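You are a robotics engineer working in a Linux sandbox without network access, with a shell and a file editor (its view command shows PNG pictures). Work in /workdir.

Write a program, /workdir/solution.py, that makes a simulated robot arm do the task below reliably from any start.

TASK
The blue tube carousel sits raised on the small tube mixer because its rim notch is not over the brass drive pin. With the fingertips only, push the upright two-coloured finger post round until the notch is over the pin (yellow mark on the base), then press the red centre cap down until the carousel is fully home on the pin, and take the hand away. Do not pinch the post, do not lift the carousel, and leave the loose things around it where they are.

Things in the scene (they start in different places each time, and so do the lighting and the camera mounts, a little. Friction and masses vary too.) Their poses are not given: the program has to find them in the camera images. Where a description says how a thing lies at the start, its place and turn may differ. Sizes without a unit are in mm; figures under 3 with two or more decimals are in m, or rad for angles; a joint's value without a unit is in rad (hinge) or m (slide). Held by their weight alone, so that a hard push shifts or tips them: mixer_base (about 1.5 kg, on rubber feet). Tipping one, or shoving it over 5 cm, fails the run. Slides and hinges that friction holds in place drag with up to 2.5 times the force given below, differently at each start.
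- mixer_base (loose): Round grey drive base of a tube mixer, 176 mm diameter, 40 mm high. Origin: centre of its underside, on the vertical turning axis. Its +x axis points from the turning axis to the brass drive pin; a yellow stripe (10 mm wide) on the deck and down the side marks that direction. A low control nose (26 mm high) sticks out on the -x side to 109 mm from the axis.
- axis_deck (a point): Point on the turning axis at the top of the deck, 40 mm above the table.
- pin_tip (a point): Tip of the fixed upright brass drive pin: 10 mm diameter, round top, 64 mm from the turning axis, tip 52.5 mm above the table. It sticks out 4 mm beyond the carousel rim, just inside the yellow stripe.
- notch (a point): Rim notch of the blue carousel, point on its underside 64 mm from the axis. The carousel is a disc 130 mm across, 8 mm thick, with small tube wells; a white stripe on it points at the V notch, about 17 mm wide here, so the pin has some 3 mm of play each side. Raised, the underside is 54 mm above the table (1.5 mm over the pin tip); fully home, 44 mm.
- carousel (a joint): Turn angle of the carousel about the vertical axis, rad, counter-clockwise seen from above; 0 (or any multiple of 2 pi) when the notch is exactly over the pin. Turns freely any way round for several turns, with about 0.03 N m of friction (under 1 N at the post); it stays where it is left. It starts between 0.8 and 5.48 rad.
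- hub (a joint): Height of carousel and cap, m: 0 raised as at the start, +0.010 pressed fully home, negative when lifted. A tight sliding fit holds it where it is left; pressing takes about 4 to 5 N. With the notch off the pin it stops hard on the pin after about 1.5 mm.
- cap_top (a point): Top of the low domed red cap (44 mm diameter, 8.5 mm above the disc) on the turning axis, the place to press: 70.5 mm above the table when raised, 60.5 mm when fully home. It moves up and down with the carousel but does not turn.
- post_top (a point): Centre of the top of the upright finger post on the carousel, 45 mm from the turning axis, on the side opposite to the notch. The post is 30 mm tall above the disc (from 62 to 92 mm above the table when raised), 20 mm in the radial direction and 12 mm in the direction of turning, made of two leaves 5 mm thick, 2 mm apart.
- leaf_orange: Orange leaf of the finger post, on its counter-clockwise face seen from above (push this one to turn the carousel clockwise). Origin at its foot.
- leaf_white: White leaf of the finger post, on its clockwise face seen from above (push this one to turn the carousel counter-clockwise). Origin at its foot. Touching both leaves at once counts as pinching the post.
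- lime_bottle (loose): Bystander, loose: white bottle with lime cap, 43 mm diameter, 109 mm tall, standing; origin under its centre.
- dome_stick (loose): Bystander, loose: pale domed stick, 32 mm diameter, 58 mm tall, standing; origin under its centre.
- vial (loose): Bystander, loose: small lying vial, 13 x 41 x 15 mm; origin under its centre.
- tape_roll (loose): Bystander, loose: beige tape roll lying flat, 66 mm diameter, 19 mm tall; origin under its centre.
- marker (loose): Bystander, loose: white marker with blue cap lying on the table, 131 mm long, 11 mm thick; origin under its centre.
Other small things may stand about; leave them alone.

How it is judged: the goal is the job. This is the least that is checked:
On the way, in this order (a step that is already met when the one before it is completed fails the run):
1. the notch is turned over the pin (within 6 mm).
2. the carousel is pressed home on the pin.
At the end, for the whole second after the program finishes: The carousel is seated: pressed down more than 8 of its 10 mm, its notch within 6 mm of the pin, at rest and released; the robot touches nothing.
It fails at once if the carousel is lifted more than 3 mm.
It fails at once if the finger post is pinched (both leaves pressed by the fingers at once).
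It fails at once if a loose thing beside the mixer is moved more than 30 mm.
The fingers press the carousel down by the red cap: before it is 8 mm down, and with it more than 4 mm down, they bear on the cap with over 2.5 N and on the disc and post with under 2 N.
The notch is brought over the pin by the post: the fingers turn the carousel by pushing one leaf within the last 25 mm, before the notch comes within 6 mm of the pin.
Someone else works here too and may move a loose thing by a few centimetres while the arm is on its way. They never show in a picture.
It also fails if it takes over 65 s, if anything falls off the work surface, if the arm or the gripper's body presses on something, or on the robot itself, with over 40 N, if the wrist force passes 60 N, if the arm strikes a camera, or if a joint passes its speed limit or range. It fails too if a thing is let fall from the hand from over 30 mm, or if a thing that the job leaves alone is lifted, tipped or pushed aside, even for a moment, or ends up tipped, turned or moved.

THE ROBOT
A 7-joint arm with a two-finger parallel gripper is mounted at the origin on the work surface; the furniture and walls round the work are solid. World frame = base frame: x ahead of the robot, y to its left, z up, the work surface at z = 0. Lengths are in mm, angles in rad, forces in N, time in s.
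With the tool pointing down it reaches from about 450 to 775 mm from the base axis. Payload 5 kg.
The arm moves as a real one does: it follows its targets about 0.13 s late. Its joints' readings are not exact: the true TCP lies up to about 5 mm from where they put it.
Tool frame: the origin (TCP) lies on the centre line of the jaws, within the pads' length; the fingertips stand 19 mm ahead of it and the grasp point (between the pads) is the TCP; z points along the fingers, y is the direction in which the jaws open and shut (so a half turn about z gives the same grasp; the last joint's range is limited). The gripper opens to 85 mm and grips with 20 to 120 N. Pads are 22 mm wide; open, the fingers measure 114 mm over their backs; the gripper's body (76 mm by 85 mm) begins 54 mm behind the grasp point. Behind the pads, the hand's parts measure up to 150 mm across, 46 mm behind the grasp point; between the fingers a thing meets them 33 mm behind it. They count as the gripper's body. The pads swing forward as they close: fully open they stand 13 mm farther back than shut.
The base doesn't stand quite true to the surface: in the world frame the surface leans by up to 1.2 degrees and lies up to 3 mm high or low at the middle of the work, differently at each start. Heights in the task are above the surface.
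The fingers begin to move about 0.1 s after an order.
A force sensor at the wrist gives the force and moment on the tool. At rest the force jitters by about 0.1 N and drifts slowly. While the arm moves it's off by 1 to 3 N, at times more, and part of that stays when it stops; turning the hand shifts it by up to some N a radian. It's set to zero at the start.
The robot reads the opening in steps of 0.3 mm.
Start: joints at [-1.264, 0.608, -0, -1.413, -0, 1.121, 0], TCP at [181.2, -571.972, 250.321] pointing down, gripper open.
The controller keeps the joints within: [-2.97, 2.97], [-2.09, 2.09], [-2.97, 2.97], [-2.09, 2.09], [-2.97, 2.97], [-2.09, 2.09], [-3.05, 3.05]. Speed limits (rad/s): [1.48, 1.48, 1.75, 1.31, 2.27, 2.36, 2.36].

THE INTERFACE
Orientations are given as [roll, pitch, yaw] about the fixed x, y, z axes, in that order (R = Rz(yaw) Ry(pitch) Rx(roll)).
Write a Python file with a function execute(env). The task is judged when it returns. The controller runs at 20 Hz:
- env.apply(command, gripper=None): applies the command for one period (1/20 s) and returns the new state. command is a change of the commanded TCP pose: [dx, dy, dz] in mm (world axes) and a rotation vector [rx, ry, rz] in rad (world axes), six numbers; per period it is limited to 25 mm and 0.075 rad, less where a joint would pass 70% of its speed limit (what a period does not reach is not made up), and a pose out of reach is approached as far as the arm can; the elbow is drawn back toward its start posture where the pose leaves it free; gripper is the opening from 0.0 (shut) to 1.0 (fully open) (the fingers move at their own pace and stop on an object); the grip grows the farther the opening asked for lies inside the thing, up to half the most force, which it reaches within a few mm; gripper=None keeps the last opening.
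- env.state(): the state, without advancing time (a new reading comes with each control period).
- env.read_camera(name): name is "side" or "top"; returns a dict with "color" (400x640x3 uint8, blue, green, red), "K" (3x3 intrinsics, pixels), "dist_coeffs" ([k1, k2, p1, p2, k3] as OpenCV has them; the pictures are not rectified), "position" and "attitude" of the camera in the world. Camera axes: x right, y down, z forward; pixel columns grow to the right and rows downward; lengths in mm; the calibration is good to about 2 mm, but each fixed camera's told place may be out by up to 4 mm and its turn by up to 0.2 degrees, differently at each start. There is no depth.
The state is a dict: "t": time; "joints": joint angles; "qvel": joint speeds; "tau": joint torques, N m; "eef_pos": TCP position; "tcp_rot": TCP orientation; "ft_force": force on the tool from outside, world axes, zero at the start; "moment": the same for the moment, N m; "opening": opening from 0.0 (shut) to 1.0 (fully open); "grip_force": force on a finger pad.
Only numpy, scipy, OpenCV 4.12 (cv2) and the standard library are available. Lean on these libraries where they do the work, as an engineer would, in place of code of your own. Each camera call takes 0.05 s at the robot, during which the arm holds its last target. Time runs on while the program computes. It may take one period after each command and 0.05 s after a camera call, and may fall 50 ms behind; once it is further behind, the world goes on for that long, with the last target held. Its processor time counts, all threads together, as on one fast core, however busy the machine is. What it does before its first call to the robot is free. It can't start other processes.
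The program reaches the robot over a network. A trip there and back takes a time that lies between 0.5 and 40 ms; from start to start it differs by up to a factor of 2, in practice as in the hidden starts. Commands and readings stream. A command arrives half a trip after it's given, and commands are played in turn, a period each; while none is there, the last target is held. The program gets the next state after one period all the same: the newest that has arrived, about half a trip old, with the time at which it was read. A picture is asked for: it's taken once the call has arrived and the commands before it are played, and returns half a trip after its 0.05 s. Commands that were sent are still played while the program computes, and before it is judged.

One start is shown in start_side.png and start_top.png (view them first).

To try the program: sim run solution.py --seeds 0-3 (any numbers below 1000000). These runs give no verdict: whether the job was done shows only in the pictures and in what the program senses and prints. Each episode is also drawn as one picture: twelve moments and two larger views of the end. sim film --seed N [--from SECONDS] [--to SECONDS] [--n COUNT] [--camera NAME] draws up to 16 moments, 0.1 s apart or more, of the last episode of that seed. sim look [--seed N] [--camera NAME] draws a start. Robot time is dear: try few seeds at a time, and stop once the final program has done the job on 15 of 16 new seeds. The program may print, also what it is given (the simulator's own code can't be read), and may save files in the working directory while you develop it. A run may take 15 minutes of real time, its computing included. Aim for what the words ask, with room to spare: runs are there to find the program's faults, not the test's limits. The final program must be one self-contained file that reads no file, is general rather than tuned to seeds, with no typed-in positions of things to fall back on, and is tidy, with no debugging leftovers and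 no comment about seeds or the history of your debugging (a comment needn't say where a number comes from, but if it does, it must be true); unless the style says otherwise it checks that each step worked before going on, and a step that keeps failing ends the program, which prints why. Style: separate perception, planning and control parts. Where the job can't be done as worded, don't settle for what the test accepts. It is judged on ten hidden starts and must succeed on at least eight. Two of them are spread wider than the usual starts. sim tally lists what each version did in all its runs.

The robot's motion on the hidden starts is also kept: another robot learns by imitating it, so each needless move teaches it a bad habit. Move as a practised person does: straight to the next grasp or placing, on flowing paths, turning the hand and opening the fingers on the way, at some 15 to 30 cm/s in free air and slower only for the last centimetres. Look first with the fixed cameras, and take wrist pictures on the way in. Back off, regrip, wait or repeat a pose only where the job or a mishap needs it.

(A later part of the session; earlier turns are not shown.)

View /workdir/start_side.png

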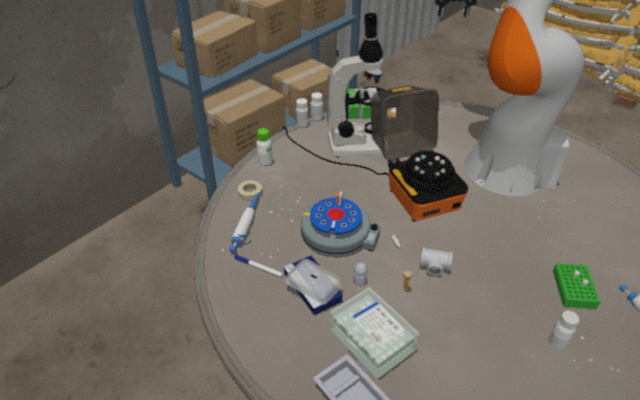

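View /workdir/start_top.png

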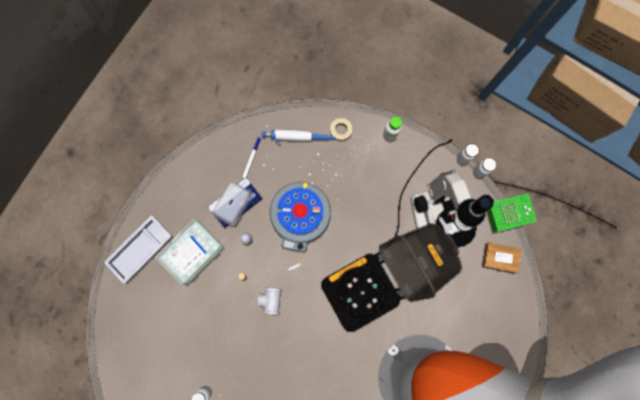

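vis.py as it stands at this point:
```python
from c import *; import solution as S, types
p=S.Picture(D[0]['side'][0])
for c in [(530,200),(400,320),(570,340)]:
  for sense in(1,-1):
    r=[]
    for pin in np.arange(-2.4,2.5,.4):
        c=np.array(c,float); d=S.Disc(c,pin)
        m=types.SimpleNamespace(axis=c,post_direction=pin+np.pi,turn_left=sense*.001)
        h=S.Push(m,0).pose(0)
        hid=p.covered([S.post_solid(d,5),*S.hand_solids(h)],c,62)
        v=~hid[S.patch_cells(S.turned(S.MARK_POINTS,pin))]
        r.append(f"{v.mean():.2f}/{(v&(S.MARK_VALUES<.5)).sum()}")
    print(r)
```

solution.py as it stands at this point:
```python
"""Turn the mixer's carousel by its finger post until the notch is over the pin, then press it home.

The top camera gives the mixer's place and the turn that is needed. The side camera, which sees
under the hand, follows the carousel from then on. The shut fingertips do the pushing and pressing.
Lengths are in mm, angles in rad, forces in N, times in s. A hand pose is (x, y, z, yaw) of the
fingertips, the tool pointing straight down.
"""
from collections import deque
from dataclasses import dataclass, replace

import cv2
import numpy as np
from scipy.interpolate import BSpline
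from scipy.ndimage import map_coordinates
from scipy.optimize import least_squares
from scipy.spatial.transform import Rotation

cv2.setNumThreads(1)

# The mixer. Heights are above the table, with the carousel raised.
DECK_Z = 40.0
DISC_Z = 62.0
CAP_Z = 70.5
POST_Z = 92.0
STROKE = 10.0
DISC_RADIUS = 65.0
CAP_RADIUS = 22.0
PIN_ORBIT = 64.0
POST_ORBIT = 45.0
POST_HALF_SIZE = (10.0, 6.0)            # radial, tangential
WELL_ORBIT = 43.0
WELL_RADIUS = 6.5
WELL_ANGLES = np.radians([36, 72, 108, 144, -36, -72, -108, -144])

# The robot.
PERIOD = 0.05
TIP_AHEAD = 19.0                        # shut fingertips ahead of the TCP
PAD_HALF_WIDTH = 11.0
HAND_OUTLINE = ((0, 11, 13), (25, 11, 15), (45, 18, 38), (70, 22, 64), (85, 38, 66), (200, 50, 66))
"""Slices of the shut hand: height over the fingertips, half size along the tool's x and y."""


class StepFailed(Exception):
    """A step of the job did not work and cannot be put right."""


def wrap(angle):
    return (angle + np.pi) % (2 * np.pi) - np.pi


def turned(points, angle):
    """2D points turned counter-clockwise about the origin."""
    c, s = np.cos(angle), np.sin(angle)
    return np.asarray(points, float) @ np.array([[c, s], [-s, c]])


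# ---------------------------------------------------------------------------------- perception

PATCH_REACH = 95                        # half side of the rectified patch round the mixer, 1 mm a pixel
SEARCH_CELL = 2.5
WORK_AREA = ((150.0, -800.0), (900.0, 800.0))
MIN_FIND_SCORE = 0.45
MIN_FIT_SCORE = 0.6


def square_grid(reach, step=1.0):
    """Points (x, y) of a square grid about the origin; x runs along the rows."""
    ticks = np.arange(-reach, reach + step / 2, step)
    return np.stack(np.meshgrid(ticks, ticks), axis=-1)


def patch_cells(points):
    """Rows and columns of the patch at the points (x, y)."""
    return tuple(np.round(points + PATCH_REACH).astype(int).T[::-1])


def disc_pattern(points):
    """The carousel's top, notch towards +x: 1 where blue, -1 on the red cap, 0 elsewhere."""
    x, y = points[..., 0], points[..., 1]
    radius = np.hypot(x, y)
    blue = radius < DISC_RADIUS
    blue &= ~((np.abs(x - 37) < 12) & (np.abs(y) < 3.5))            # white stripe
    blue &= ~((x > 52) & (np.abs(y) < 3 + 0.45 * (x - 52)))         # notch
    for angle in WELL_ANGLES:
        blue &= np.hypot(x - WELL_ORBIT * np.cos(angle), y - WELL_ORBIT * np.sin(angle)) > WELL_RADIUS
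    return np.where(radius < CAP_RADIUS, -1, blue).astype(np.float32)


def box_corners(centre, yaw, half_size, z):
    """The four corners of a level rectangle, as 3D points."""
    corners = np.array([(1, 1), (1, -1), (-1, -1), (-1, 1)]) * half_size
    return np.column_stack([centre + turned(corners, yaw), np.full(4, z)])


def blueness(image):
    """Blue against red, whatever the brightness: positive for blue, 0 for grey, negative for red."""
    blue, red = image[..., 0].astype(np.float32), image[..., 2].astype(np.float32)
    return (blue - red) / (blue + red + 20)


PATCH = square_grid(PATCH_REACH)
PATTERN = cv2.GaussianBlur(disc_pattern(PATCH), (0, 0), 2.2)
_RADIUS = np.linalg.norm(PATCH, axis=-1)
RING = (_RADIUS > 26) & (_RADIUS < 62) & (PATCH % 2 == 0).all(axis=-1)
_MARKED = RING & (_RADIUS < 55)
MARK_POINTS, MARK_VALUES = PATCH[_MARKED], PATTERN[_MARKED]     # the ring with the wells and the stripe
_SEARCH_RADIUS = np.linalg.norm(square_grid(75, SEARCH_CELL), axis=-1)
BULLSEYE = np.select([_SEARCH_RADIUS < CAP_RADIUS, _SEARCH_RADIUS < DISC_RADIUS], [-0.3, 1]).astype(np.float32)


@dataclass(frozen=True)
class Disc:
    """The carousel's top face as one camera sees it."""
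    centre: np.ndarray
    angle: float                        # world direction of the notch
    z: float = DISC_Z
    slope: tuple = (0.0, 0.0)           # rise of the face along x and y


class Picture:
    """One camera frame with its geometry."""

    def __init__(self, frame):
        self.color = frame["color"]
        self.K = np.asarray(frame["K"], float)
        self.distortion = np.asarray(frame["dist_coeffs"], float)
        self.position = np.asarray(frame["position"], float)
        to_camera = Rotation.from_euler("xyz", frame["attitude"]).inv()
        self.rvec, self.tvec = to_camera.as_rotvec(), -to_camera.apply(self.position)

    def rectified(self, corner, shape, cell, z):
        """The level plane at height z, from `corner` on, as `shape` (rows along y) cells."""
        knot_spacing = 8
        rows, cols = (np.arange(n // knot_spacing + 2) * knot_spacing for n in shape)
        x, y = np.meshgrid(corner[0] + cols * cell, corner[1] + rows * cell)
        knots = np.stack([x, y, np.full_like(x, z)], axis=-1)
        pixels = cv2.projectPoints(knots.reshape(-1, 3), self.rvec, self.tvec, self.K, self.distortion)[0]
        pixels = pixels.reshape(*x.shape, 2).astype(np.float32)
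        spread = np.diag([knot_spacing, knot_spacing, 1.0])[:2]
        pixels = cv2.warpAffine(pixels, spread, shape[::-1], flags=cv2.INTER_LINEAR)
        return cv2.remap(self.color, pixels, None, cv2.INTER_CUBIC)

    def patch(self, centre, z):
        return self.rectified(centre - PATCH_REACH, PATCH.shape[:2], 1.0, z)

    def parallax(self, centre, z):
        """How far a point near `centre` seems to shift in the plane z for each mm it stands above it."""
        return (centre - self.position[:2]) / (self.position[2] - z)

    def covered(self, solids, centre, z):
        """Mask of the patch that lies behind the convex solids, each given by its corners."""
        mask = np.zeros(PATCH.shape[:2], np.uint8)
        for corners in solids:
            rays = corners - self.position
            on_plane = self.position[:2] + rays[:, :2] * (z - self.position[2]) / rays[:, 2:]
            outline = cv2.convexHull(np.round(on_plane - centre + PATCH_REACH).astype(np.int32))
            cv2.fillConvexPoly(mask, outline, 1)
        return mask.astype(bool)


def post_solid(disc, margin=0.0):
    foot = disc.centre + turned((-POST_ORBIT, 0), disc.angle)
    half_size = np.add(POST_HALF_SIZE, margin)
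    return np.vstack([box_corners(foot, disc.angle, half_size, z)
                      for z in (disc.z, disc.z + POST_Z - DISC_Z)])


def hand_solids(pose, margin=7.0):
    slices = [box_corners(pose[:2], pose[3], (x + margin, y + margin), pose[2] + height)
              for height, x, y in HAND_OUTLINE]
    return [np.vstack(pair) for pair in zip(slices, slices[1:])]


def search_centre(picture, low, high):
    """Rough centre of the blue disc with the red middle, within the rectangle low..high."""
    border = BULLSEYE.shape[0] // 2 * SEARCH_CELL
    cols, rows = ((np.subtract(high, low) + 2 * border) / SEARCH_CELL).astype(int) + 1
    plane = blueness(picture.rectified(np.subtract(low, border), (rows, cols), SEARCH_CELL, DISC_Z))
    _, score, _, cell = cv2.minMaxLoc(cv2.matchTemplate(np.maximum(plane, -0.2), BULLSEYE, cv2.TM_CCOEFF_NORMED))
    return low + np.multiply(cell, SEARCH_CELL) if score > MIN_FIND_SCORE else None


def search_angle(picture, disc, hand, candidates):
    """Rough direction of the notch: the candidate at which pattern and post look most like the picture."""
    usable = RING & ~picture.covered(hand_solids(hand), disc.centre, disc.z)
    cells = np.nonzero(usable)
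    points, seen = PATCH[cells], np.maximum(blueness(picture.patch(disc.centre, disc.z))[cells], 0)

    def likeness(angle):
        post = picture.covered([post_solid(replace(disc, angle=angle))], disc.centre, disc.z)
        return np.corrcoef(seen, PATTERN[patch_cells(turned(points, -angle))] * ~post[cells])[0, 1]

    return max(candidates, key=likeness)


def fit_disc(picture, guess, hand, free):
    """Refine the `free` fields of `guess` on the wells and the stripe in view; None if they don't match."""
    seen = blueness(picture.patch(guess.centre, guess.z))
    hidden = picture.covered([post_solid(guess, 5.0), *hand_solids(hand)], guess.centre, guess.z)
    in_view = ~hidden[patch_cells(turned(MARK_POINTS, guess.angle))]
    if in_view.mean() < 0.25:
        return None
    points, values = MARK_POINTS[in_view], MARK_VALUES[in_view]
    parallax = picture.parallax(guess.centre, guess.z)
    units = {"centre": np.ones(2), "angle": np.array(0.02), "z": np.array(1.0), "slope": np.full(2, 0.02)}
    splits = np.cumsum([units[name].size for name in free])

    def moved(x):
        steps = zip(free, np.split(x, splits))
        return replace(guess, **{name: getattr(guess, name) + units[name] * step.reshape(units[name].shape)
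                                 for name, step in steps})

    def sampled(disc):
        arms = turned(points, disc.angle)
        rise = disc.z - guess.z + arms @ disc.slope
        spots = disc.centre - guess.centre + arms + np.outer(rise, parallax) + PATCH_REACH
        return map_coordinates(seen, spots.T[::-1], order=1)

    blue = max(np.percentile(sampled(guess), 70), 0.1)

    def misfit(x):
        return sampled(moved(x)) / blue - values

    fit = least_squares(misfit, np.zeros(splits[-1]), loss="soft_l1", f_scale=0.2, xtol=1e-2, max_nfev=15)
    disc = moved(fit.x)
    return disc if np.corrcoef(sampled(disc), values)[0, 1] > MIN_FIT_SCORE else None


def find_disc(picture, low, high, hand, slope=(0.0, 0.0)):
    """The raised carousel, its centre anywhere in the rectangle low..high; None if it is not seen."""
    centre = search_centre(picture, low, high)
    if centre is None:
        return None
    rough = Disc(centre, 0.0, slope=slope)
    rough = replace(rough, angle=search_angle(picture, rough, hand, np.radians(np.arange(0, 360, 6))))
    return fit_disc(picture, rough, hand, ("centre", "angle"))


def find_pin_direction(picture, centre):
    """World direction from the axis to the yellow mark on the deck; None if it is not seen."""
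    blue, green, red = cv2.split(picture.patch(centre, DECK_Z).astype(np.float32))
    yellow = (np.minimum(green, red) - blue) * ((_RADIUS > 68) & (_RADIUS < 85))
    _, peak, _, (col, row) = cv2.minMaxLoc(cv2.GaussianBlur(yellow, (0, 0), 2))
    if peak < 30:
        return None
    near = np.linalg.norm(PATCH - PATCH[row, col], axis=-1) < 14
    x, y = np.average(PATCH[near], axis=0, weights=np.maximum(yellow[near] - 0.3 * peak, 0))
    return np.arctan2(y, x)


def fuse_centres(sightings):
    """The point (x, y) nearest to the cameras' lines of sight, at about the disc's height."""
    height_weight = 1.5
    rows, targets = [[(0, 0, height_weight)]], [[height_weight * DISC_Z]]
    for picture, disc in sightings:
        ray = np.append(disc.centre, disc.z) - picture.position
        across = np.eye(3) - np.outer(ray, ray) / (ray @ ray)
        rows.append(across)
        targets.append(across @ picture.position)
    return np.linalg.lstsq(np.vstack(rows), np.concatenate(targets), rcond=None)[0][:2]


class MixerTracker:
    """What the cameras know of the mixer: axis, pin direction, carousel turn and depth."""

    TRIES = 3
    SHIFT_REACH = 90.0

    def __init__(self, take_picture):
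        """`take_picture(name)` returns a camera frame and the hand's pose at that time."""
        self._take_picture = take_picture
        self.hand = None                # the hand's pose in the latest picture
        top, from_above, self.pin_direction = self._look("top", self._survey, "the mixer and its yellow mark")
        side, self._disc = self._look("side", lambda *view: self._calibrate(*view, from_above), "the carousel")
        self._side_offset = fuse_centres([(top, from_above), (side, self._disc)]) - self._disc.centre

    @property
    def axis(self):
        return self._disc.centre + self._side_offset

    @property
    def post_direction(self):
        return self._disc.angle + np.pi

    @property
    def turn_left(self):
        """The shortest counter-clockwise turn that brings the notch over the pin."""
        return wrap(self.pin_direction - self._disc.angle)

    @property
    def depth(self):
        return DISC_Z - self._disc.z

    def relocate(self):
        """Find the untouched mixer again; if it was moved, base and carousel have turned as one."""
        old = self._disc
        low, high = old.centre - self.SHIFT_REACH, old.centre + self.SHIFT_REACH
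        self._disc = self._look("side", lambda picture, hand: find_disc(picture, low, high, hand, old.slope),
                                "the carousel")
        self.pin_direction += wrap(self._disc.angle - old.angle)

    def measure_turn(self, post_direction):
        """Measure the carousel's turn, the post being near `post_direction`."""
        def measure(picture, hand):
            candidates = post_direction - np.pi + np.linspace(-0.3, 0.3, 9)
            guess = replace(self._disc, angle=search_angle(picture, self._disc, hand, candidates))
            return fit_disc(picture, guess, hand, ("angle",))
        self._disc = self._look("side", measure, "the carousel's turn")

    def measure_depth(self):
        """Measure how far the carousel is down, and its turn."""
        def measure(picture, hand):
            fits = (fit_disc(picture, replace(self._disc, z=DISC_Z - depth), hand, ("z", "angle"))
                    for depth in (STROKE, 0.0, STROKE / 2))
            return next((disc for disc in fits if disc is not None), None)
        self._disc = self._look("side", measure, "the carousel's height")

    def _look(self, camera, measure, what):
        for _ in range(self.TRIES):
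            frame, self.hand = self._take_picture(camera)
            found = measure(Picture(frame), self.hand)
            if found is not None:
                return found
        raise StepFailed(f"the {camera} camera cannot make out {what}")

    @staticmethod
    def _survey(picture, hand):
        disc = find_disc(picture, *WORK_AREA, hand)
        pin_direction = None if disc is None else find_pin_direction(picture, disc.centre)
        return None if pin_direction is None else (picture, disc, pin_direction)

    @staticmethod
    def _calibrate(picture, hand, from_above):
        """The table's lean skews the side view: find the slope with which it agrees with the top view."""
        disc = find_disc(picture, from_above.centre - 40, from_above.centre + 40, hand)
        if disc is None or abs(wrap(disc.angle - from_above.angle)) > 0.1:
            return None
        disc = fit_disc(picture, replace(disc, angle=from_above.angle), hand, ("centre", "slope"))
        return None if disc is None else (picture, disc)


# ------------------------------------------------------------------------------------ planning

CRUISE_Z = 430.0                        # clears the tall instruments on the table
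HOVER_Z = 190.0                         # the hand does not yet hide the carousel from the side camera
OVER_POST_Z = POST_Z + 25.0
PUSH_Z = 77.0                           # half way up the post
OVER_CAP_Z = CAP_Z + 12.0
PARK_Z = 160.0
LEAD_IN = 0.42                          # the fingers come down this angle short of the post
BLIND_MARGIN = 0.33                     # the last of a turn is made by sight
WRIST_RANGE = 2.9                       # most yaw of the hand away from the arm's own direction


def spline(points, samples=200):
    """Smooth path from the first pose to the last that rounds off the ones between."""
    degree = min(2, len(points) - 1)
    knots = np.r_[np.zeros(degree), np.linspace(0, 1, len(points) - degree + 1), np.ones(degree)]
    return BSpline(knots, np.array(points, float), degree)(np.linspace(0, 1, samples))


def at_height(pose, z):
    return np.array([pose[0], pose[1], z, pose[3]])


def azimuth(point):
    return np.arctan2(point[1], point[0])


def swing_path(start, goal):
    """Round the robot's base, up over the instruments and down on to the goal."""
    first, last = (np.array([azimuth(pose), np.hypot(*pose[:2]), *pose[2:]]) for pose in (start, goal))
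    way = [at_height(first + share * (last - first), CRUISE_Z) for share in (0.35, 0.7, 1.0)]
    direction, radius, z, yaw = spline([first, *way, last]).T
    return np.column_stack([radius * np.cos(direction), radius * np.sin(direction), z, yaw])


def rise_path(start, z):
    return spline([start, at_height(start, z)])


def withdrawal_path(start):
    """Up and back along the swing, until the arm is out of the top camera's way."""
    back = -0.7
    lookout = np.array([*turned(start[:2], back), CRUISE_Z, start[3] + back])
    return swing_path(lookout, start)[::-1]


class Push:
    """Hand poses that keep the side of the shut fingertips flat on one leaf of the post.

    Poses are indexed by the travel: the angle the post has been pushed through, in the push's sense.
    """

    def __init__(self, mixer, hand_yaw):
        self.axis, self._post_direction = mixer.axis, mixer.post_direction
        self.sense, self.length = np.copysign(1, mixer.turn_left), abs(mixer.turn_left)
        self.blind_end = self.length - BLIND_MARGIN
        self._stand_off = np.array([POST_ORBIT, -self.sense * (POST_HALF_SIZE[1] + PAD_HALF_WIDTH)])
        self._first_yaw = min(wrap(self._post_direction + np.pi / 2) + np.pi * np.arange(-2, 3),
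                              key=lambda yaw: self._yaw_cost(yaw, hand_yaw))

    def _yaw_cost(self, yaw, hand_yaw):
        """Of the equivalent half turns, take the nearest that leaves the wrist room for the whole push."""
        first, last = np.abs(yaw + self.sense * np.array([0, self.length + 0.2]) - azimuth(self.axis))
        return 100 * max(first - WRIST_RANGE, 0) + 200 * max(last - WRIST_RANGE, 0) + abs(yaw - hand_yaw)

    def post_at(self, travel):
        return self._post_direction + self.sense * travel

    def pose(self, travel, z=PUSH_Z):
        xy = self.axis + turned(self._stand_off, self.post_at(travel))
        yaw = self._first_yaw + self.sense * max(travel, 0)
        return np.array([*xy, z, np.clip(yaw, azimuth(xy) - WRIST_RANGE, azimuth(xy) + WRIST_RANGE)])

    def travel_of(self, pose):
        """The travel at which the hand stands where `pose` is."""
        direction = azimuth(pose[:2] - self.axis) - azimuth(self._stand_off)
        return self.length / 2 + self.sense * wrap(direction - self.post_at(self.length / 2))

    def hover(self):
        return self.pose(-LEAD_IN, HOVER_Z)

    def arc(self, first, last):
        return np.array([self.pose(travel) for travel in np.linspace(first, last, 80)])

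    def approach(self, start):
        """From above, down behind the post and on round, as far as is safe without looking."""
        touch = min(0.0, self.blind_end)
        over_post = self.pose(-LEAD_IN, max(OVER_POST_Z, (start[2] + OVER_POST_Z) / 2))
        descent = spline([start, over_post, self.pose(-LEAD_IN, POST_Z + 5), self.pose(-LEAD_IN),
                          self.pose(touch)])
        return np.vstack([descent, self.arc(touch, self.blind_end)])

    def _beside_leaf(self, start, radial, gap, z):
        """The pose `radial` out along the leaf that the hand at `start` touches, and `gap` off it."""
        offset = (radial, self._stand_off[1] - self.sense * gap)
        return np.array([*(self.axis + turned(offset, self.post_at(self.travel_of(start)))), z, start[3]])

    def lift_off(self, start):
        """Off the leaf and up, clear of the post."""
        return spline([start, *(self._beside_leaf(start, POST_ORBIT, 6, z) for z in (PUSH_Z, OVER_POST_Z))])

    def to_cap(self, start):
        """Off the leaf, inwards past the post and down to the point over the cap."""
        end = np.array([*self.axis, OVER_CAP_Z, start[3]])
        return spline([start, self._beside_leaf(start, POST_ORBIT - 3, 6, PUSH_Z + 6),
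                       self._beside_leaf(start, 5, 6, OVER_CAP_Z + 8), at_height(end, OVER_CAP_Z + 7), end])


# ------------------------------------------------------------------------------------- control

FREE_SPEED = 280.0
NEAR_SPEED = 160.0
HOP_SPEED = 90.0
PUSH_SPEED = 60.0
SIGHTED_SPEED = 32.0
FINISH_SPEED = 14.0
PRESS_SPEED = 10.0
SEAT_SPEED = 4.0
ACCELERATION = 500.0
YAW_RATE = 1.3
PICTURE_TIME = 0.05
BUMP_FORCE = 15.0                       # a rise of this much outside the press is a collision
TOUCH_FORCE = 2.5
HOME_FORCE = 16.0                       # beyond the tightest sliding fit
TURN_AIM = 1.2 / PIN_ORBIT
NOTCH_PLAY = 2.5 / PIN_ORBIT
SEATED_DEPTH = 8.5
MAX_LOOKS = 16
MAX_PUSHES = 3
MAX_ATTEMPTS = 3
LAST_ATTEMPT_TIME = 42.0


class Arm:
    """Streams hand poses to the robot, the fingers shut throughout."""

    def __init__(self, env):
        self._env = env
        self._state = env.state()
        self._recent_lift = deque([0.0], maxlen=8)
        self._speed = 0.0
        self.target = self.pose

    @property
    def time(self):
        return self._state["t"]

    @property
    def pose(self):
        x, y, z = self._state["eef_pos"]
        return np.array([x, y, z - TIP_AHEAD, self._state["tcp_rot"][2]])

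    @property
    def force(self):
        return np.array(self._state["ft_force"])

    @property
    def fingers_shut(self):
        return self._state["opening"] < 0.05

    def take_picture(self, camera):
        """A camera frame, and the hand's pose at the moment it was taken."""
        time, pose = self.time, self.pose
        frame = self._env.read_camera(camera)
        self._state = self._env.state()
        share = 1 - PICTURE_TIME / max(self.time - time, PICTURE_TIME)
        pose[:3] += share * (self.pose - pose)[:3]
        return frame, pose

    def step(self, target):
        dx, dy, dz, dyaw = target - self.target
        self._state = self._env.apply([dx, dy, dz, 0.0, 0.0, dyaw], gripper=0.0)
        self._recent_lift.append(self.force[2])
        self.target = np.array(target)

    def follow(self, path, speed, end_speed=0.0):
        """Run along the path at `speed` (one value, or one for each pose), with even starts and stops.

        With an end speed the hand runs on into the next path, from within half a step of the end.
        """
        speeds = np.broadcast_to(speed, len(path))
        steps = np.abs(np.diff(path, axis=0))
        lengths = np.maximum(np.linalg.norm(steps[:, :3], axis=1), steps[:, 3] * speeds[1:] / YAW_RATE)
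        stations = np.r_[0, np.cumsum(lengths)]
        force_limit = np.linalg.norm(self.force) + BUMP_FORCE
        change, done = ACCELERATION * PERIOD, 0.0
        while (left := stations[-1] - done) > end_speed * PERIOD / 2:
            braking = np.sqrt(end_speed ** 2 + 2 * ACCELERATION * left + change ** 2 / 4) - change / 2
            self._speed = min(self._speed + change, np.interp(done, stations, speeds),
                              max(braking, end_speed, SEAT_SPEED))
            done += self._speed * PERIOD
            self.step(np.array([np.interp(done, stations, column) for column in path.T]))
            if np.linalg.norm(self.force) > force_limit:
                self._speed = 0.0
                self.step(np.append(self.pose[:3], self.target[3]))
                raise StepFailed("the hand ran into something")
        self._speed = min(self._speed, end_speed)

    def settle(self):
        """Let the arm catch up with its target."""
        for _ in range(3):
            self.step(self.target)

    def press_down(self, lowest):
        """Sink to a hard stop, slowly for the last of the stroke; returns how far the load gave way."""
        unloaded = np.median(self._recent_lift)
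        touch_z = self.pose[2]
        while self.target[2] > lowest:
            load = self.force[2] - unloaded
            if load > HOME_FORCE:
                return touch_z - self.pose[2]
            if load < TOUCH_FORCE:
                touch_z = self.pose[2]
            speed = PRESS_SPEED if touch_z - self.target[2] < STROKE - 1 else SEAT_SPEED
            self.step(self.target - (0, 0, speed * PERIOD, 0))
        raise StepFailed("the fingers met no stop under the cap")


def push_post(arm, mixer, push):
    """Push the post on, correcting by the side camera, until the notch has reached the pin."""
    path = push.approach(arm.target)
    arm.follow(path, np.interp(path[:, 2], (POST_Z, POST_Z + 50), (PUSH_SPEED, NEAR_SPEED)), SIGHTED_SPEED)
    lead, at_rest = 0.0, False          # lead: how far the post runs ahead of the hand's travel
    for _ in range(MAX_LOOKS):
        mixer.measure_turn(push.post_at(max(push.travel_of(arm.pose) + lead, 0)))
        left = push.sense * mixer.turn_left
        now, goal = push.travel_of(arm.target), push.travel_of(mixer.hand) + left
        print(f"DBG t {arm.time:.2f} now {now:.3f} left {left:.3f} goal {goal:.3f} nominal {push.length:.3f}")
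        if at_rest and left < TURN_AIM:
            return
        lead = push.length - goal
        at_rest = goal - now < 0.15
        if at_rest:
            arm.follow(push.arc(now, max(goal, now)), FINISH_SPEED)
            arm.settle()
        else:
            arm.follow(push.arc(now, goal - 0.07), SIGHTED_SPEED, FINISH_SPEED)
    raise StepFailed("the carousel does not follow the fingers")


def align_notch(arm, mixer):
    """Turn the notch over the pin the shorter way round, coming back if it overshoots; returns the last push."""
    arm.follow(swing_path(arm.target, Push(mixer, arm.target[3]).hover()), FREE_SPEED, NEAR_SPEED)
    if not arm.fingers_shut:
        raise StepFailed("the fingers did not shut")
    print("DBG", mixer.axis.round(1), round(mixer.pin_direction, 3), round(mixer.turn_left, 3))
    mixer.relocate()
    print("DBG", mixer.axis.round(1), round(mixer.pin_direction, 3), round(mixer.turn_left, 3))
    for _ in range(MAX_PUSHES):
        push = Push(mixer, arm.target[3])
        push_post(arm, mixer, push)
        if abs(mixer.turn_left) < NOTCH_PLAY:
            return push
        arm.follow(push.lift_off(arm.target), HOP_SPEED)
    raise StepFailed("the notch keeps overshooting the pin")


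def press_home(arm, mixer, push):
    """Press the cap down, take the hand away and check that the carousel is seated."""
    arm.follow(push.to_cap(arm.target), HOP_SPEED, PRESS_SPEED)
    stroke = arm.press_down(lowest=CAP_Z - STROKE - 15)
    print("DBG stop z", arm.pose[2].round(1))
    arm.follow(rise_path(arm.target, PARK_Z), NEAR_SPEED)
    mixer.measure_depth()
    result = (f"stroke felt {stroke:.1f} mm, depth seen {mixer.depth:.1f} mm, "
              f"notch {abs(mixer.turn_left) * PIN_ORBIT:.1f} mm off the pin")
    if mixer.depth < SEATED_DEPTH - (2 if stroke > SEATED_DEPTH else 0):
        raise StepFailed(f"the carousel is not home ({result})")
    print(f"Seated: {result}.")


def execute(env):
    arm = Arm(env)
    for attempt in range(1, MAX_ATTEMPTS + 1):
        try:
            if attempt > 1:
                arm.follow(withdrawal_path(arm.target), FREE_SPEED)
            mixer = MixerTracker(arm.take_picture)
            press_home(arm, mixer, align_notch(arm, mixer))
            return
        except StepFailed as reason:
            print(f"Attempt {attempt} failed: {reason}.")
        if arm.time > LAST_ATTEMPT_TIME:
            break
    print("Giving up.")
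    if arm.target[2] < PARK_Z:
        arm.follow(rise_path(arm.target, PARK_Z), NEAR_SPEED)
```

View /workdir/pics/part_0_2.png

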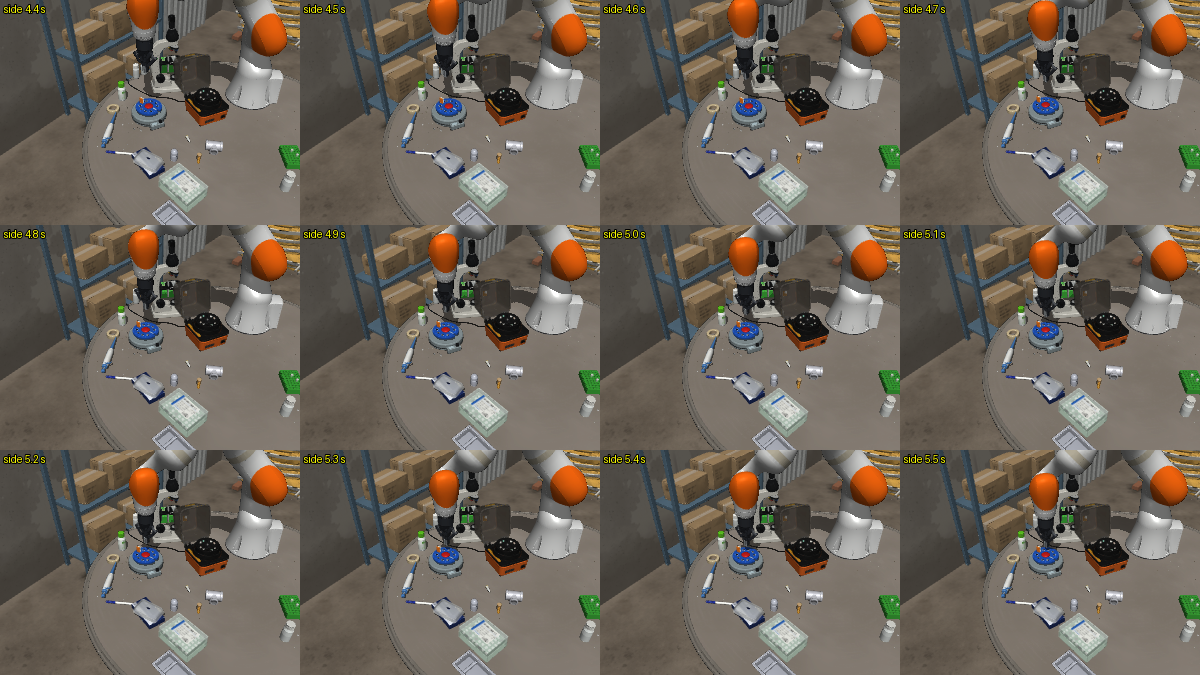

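```bash
cd /workdir; python - <<'E'
s=open('solution.py').read()
def R(a,b):
    global s
    assert s.count(a)==1,a
    s=s.replace(a,b)
R('''HAND_OUTLINE = ((0, 11, 13), (25, 11, 15), (45, 18, 38), (70, 22, 64), (85, 38, 66), (200, 50, 66))
"""Slices of the shut hand: height over the fingertips, half size along the tool's x and y."""
''','''# Slices of the shut hand: height over the fingertips, half size along the tool's x and y.
FINGER_OUTLINE = ((0, 11, 13), (25, 11, 15), (45, 14, 32), (70, 16, 58), (110, 20, 66))
BODY_OUTLINE = ((73, 34, 38), (200, 45, 45))
''')
R('''    slices = [box_corners(pose[:2], pose[3], (x + margin, y + margin), pose[2] + height)
              for height, x, y in HAND_OUTLINE]
    return [np.vstack(pair) for pair in zip(slices, slices[1:])]
''','''    solids = []
    for outline in (FINGER_OUTLINE, BODY_OUTLINE):
        slices = [box_corners(pose[:2], pose[3], (x + margin, y + margin), pose[2] + height)
                  for height, x, y in outline]
        solids += [np.vstack(pair) for pair in zip(slices, slices[1:])]
    return solids
''')
R("in_view.mean() < 0.25","in_view.mean() < MIN_SHARE_IN_VIEW")
R("MIN_FIT_SCORE = 0.6\n","MIN_FIT_SCORE = 0.6\nMIN_SHARE_IN_VIEW = 0.15\n")
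R("MIN_FIND_SCORE = 0.45","MIN_FIND_SCORE = 0.35")
R('''        self._disc = self._look("side", lambda picture, hand: find_disc(picture, low, high, hand, old.slope),
                                "the carousel")
        self.pin_direction += wrap(self._disc.angle - old.angle)
''','''        new = self._look("side", lambda picture, hand: find_disc(picture, low, high, hand, old.slope),
                         "the carousel")
        turn = wrap(new.angle - old.angle)
        print(f"DBG t hand {self.hand.round(0)} shift {(new.centre - old.centre).round(1)} turn {turn:.3f}")
        if np.linalg.norm(new.centre - old.centre) + abs(turn) * POST_ORBIT > self.LEAST_SHIFT:
            self._disc = new
            self.pin_direction += turn
''')
R("    SHIFT_REACH = 90.0\n","    SHIFT_REACH = 90.0\n    LEAST_SHIFT = 2.5                   # anything less is put down to shadows and the hand in view\n")
R("OVER_POST_Z = POST_Z + 25.0","OVER_POST_Z = POST_Z + 14.0               # the last look before the fingers go down beside the post")
R('''    def approach(self, start):
        """From above, down behind the post and on round, as far as is safe without looking."""
        touch = min(0.0, self.blind_end)
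        over_post = self.pose(-LEAD_IN, max(OVER_POST_Z, (start[2] + OVER_POST_Z) / 2))
        descent = spline([start, over_post, self.pose(-LEAD_IN, POST_Z + 5), self.pose(-LEAD_IN),
                          self.pose(touch)])
        return np.vstack([descent, self.arc(touch, self.blind_end)])
''','''    def descent(self, start):
        """From the hover down to just above the height of the post."""
        return spline([start, *(self.pose(-LEAD_IN, z) for z in ((start[2] + OVER_POST_Z) / 2, OVER_POST_Z))])

    def approach(self, start):
        """Over to behind the post, down, and on round as far as is safe without looking."""
        entry, touch = self.pose(-LEAD_IN), min(0.0, self.blind_end)
        hop = min(0.5 * np.linalg.norm((entry - start)[:2]), 20.0)
        way_in = spline([start, at_height(entry, start[2] + hop), at_height(entry, OVER_POST_Z - 6), entry,
                         self.pose(touch)])
        return np.vstack([way_in, self.arc(touch, self.blind_end)])
''')
R("for z in (PUSH_Z, OVER_POST_Z))","for z in (PUSH_Z, OVER_POST_Z + 6))")
R('''    path = push.approach(arm.target)
    arm.follow(path, np.interp(path[:, 2], (POST_Z, POST_Z + 50), (PUSH_SPEED, NEAR_SPEED)), SIGHTED_SPEED)
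''','''    arm.follow(push.approach(arm.target), PUSH_SPEED, SIGHTED_SPEED)
''')
R('''    print("DBG", mixer.axis.round(1), round(mixer.pin_direction, 3), round(mixer.turn_left, 3))
    mixer.relocate()
    print("DBG", mixer.axis.round(1), round(mixer.pin_direction, 3), round(mixer.turn_left, 3))
''','''    print("DBG", mixer.axis.round(1), round(mixer.pin_direction, 3), round(mixer.turn_left, 3))
    mixer.relocate()
    descent = Push(mixer, arm.target[3]).descent(arm.target)
    arm.follow(descent, np.linspace(NEAR_SPEED, PUSH_SPEED, len(descent)), PUSH_SPEED)
    mixer.relocate()
''')
R('''        dx, dy, dz, dyaw = target - self.target
        self._state = self._env.apply([dx, dy, dz, 0.0, 0.0, dyaw], gripper=0.0)
        self._recent_lift.append(self.force[2])
        self.target = np.array(target)
''','''        move = target - self.target
        move /= max(np.linalg.norm(move[:3]) / LONGEST_STEP, 1.0)
        self._state = self._env.apply([*move[:3], 0.0, 0.0, move[3]], gripper=0.0)
        self._recent_lift.append(self.force[2])
        self.target = self.target + move
''')
R("YAW_RATE = 1.3\n","YAW_RATE = 1.3\nLONGEST_STEP = 20.0\n")
R("BUMP_FORCE = 15.0                       # a rise of this much outside the press is a collision\n",
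"BUMP_FORCE = 12.0                       # a rise of this much at the wrist, outside the press, is a collision\nPAD_BUMP_FORCE = 2.5                    # the same on a pad: the post gives way to less, the mixer only to more\n")
R('''        force_limit = np.linalg.norm(self.force) + BUMP_FORCE
''','''        force_limit = np.linalg.norm(self.force) + BUMP_FORCE
        pad_limit = self._state["grip_force"] + PAD_BUMP_FORCE
''')
R("> force_limit:",'> force_limit or self._state["grip_force"] > pad_limit:')
open('solution.py','w').write(s)
E
python vis.py
cat > tr.py <<'E'
import pickle,glob,numpy as np, solution as S
om=S.cv2.minMaxLoc; sc=[]
def mm(a): r=om(a); sc.append(round(r[1],2)); return r
S.cv2.minMaxLoc=mm
for f in sorted(glob.glob('logs/*.pkl')):
    L=pickle.load(open(f,'rb')); P=L['p']
    pose=lambda s:np.r_[s['eef_pos']-[0,0,19],s['tcp_rot'][2]]
    it=iter(P); m=S.MixerTracker(lambda n:(lambda p:(p[1],pose(p[2])))(next(it)))
    print(f,'max pad in swing',max(s['grip_force'] for c,s in L['s'][:80]))
    o=m._disc
    for p in P[2:]:
        if p[0]=='top':continue
        sc.clear(); d=S.find_disc(S.Picture(p[1]),o.centre-90,o.centre+90,pose(p[2]),o.slope)
        print('  ',round(p[2]['t'],2),pose(p[2]).round(),sc,d and ((d.centre-o.centre).round(1),round(S.wrap(m.pin_direction-d.angle),3)))
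E
python tr.py
```

```text
['0.69/211', '0.59/182', '0.46/118', '0.43/136', '0.44/124', '0.53/175', '0.66/211', '0.83/244', '0.87/267', '0.89/270', '0.90/270', '0.90/270', '0.89/270']
['0.52/168', '0.43/116', '0.43/146', '0.47/133', '0.60/182', '0.70/211', '0.80/237', '0.85/242', '0.88/261', '0.89/270', '0.90/270', '0.90/270', '0.88/270']
['0.65/191', '0.55/162', '0.40/119', '0.33/95', '0.42/136', '0.54/180', '0.66/211', '0.82/248', '0.87/269', '0.88/270', '0.90/270', '0.89/270', '0.88/262']
['0.46/146', '0.38/111', '0.39/122', '0.49/152', '0.62/182', '0.72/211', '0.82/240', '0.85/244', '0.88/262', '0.89/270', '0.90/270', '0.88/270', '0.87/270']
['0.70/211', '0.60/182', '0.46/141', '0.37/110', '0.39/104', '0.49/149', '0.61/184', '0.76/227', '0.86/266', '0.88/268', '0.89/270', '0.90/270', '0.88/267']
['0.52/165', '0.41/118', '0.34/111', '0.43/118', '0.57/176', '0.67/203', '0.78/230', '0.84/240', '0.87/256', '0.89/268', '0.90/270', '0.89/270', '0.88/268']
logs/267324.pkl max pad in swing 0.0
   5.06 [484. 318. 209.  -0.] [0.74] (array([-12.9,  21.4]), np.float64(1.417))
   7.31 [417. 371.  77.   1.] [0.61] (array([-13.4,  22. ]), np.float64(0.376))
   7.66 [406. 368.  77.   1.] [0.61] (array([-13. ,  21.5]), np.float64(0.105))
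   8.02 [402. 366.  77.   1.] [0.61] (array([-12.7,  21.1]), np.float64(-0.002))
   12.62 [425. 323. 155.   1.] [0.74] (array([-14.2,  32.7]), np.float64(-0.003))
logs/274607.pkl max pad in swing 0.0
   4.46 [537. 172. 216.  -2.] [0.77] (array([ 0.1, -0. ]), np.float64(2.68))
   7.66 [540. 265.  77.   0.] [0.71] (array([24. , 19.5]), np.float64(-0.027))
   7.72 [537. 266.  77.   0.] [0.68] (array([23.2, 21.8]), np.float64(-0.105))
   7.77 [535. 266.  77.   0.] [0.68] (array([22.3, 22.6]), np.float64(-0.15))
   10.93 [ 580. -137.  430.   -0.] [0.74] (array([20.7, 23.9]), np.float64(-0.188))
   13.43 [499. 246. 217.   1.] [0.74] (array([20.7, 23.8]), np.float64(-0.188))
   14.63 [499. 251.  79.   1.] [0.68] (array([20.7, 23.7]), np.float64(-0.191))
   14.88 [500. 256.  77.   1.] [0.67] (array([20.6, 23.6]), np.float64(-0.192))
   15.49 [502. 261.  77.   1.] [0.66] (array([20.6, 23.6]), np.float64(-0.192))
   16.09 [504. 266.  77.   1.] [0.66] (array([20.6, 23.6]), np.float64(-0.085))
   20.39 [547. 243. 155.   1.] [0.78] (array([18.9, 35.4]), np.float64(-0.074))
logs/293252.pkl max pad in swing 0.0
   4.51 [573. 166. 215.   0.] [0.7] (array([0.1, 0. ]), np.float64(1.668))
   6.72 [552. 233.  76.   1.] [0.63] (array([0.5, 0.5]), np.float64(0.324))
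   7.03 [542. 237.  76.   2.] [0.64] (array([0.7, 1.3]), np.float64(0.093))
   7.6 [536. 238.  76.   2.] [0.66] None
   11.76 [531. 190. 150.   2.] [0.8] (array([-1.9, 13.4]), np.float64(-0.03))
logs/317845.pkl max pad in swing 0.0
   4.71 [573. 225. 218.  -1.] [0.69] (array([-0.1,  0.3]), np.float64(0.943))
   6.56 [549. 261.  77.  -0.] [0.65] (array([-0.1, -0.1]), np.float64(0.381))
   6.92 [539. 266.  77.   0.] [0.66] (array([-0.2,  0.5]), np.float64(0.137))
   7.32 [533. 267.  77.   0.] [0.7] (array([-0.1,  1. ]), np.float64(0.009))
   11.57 [525. 220. 156.   0.] [0.78] (array([-2.1, 13.6]), np.float64(0.014))
```

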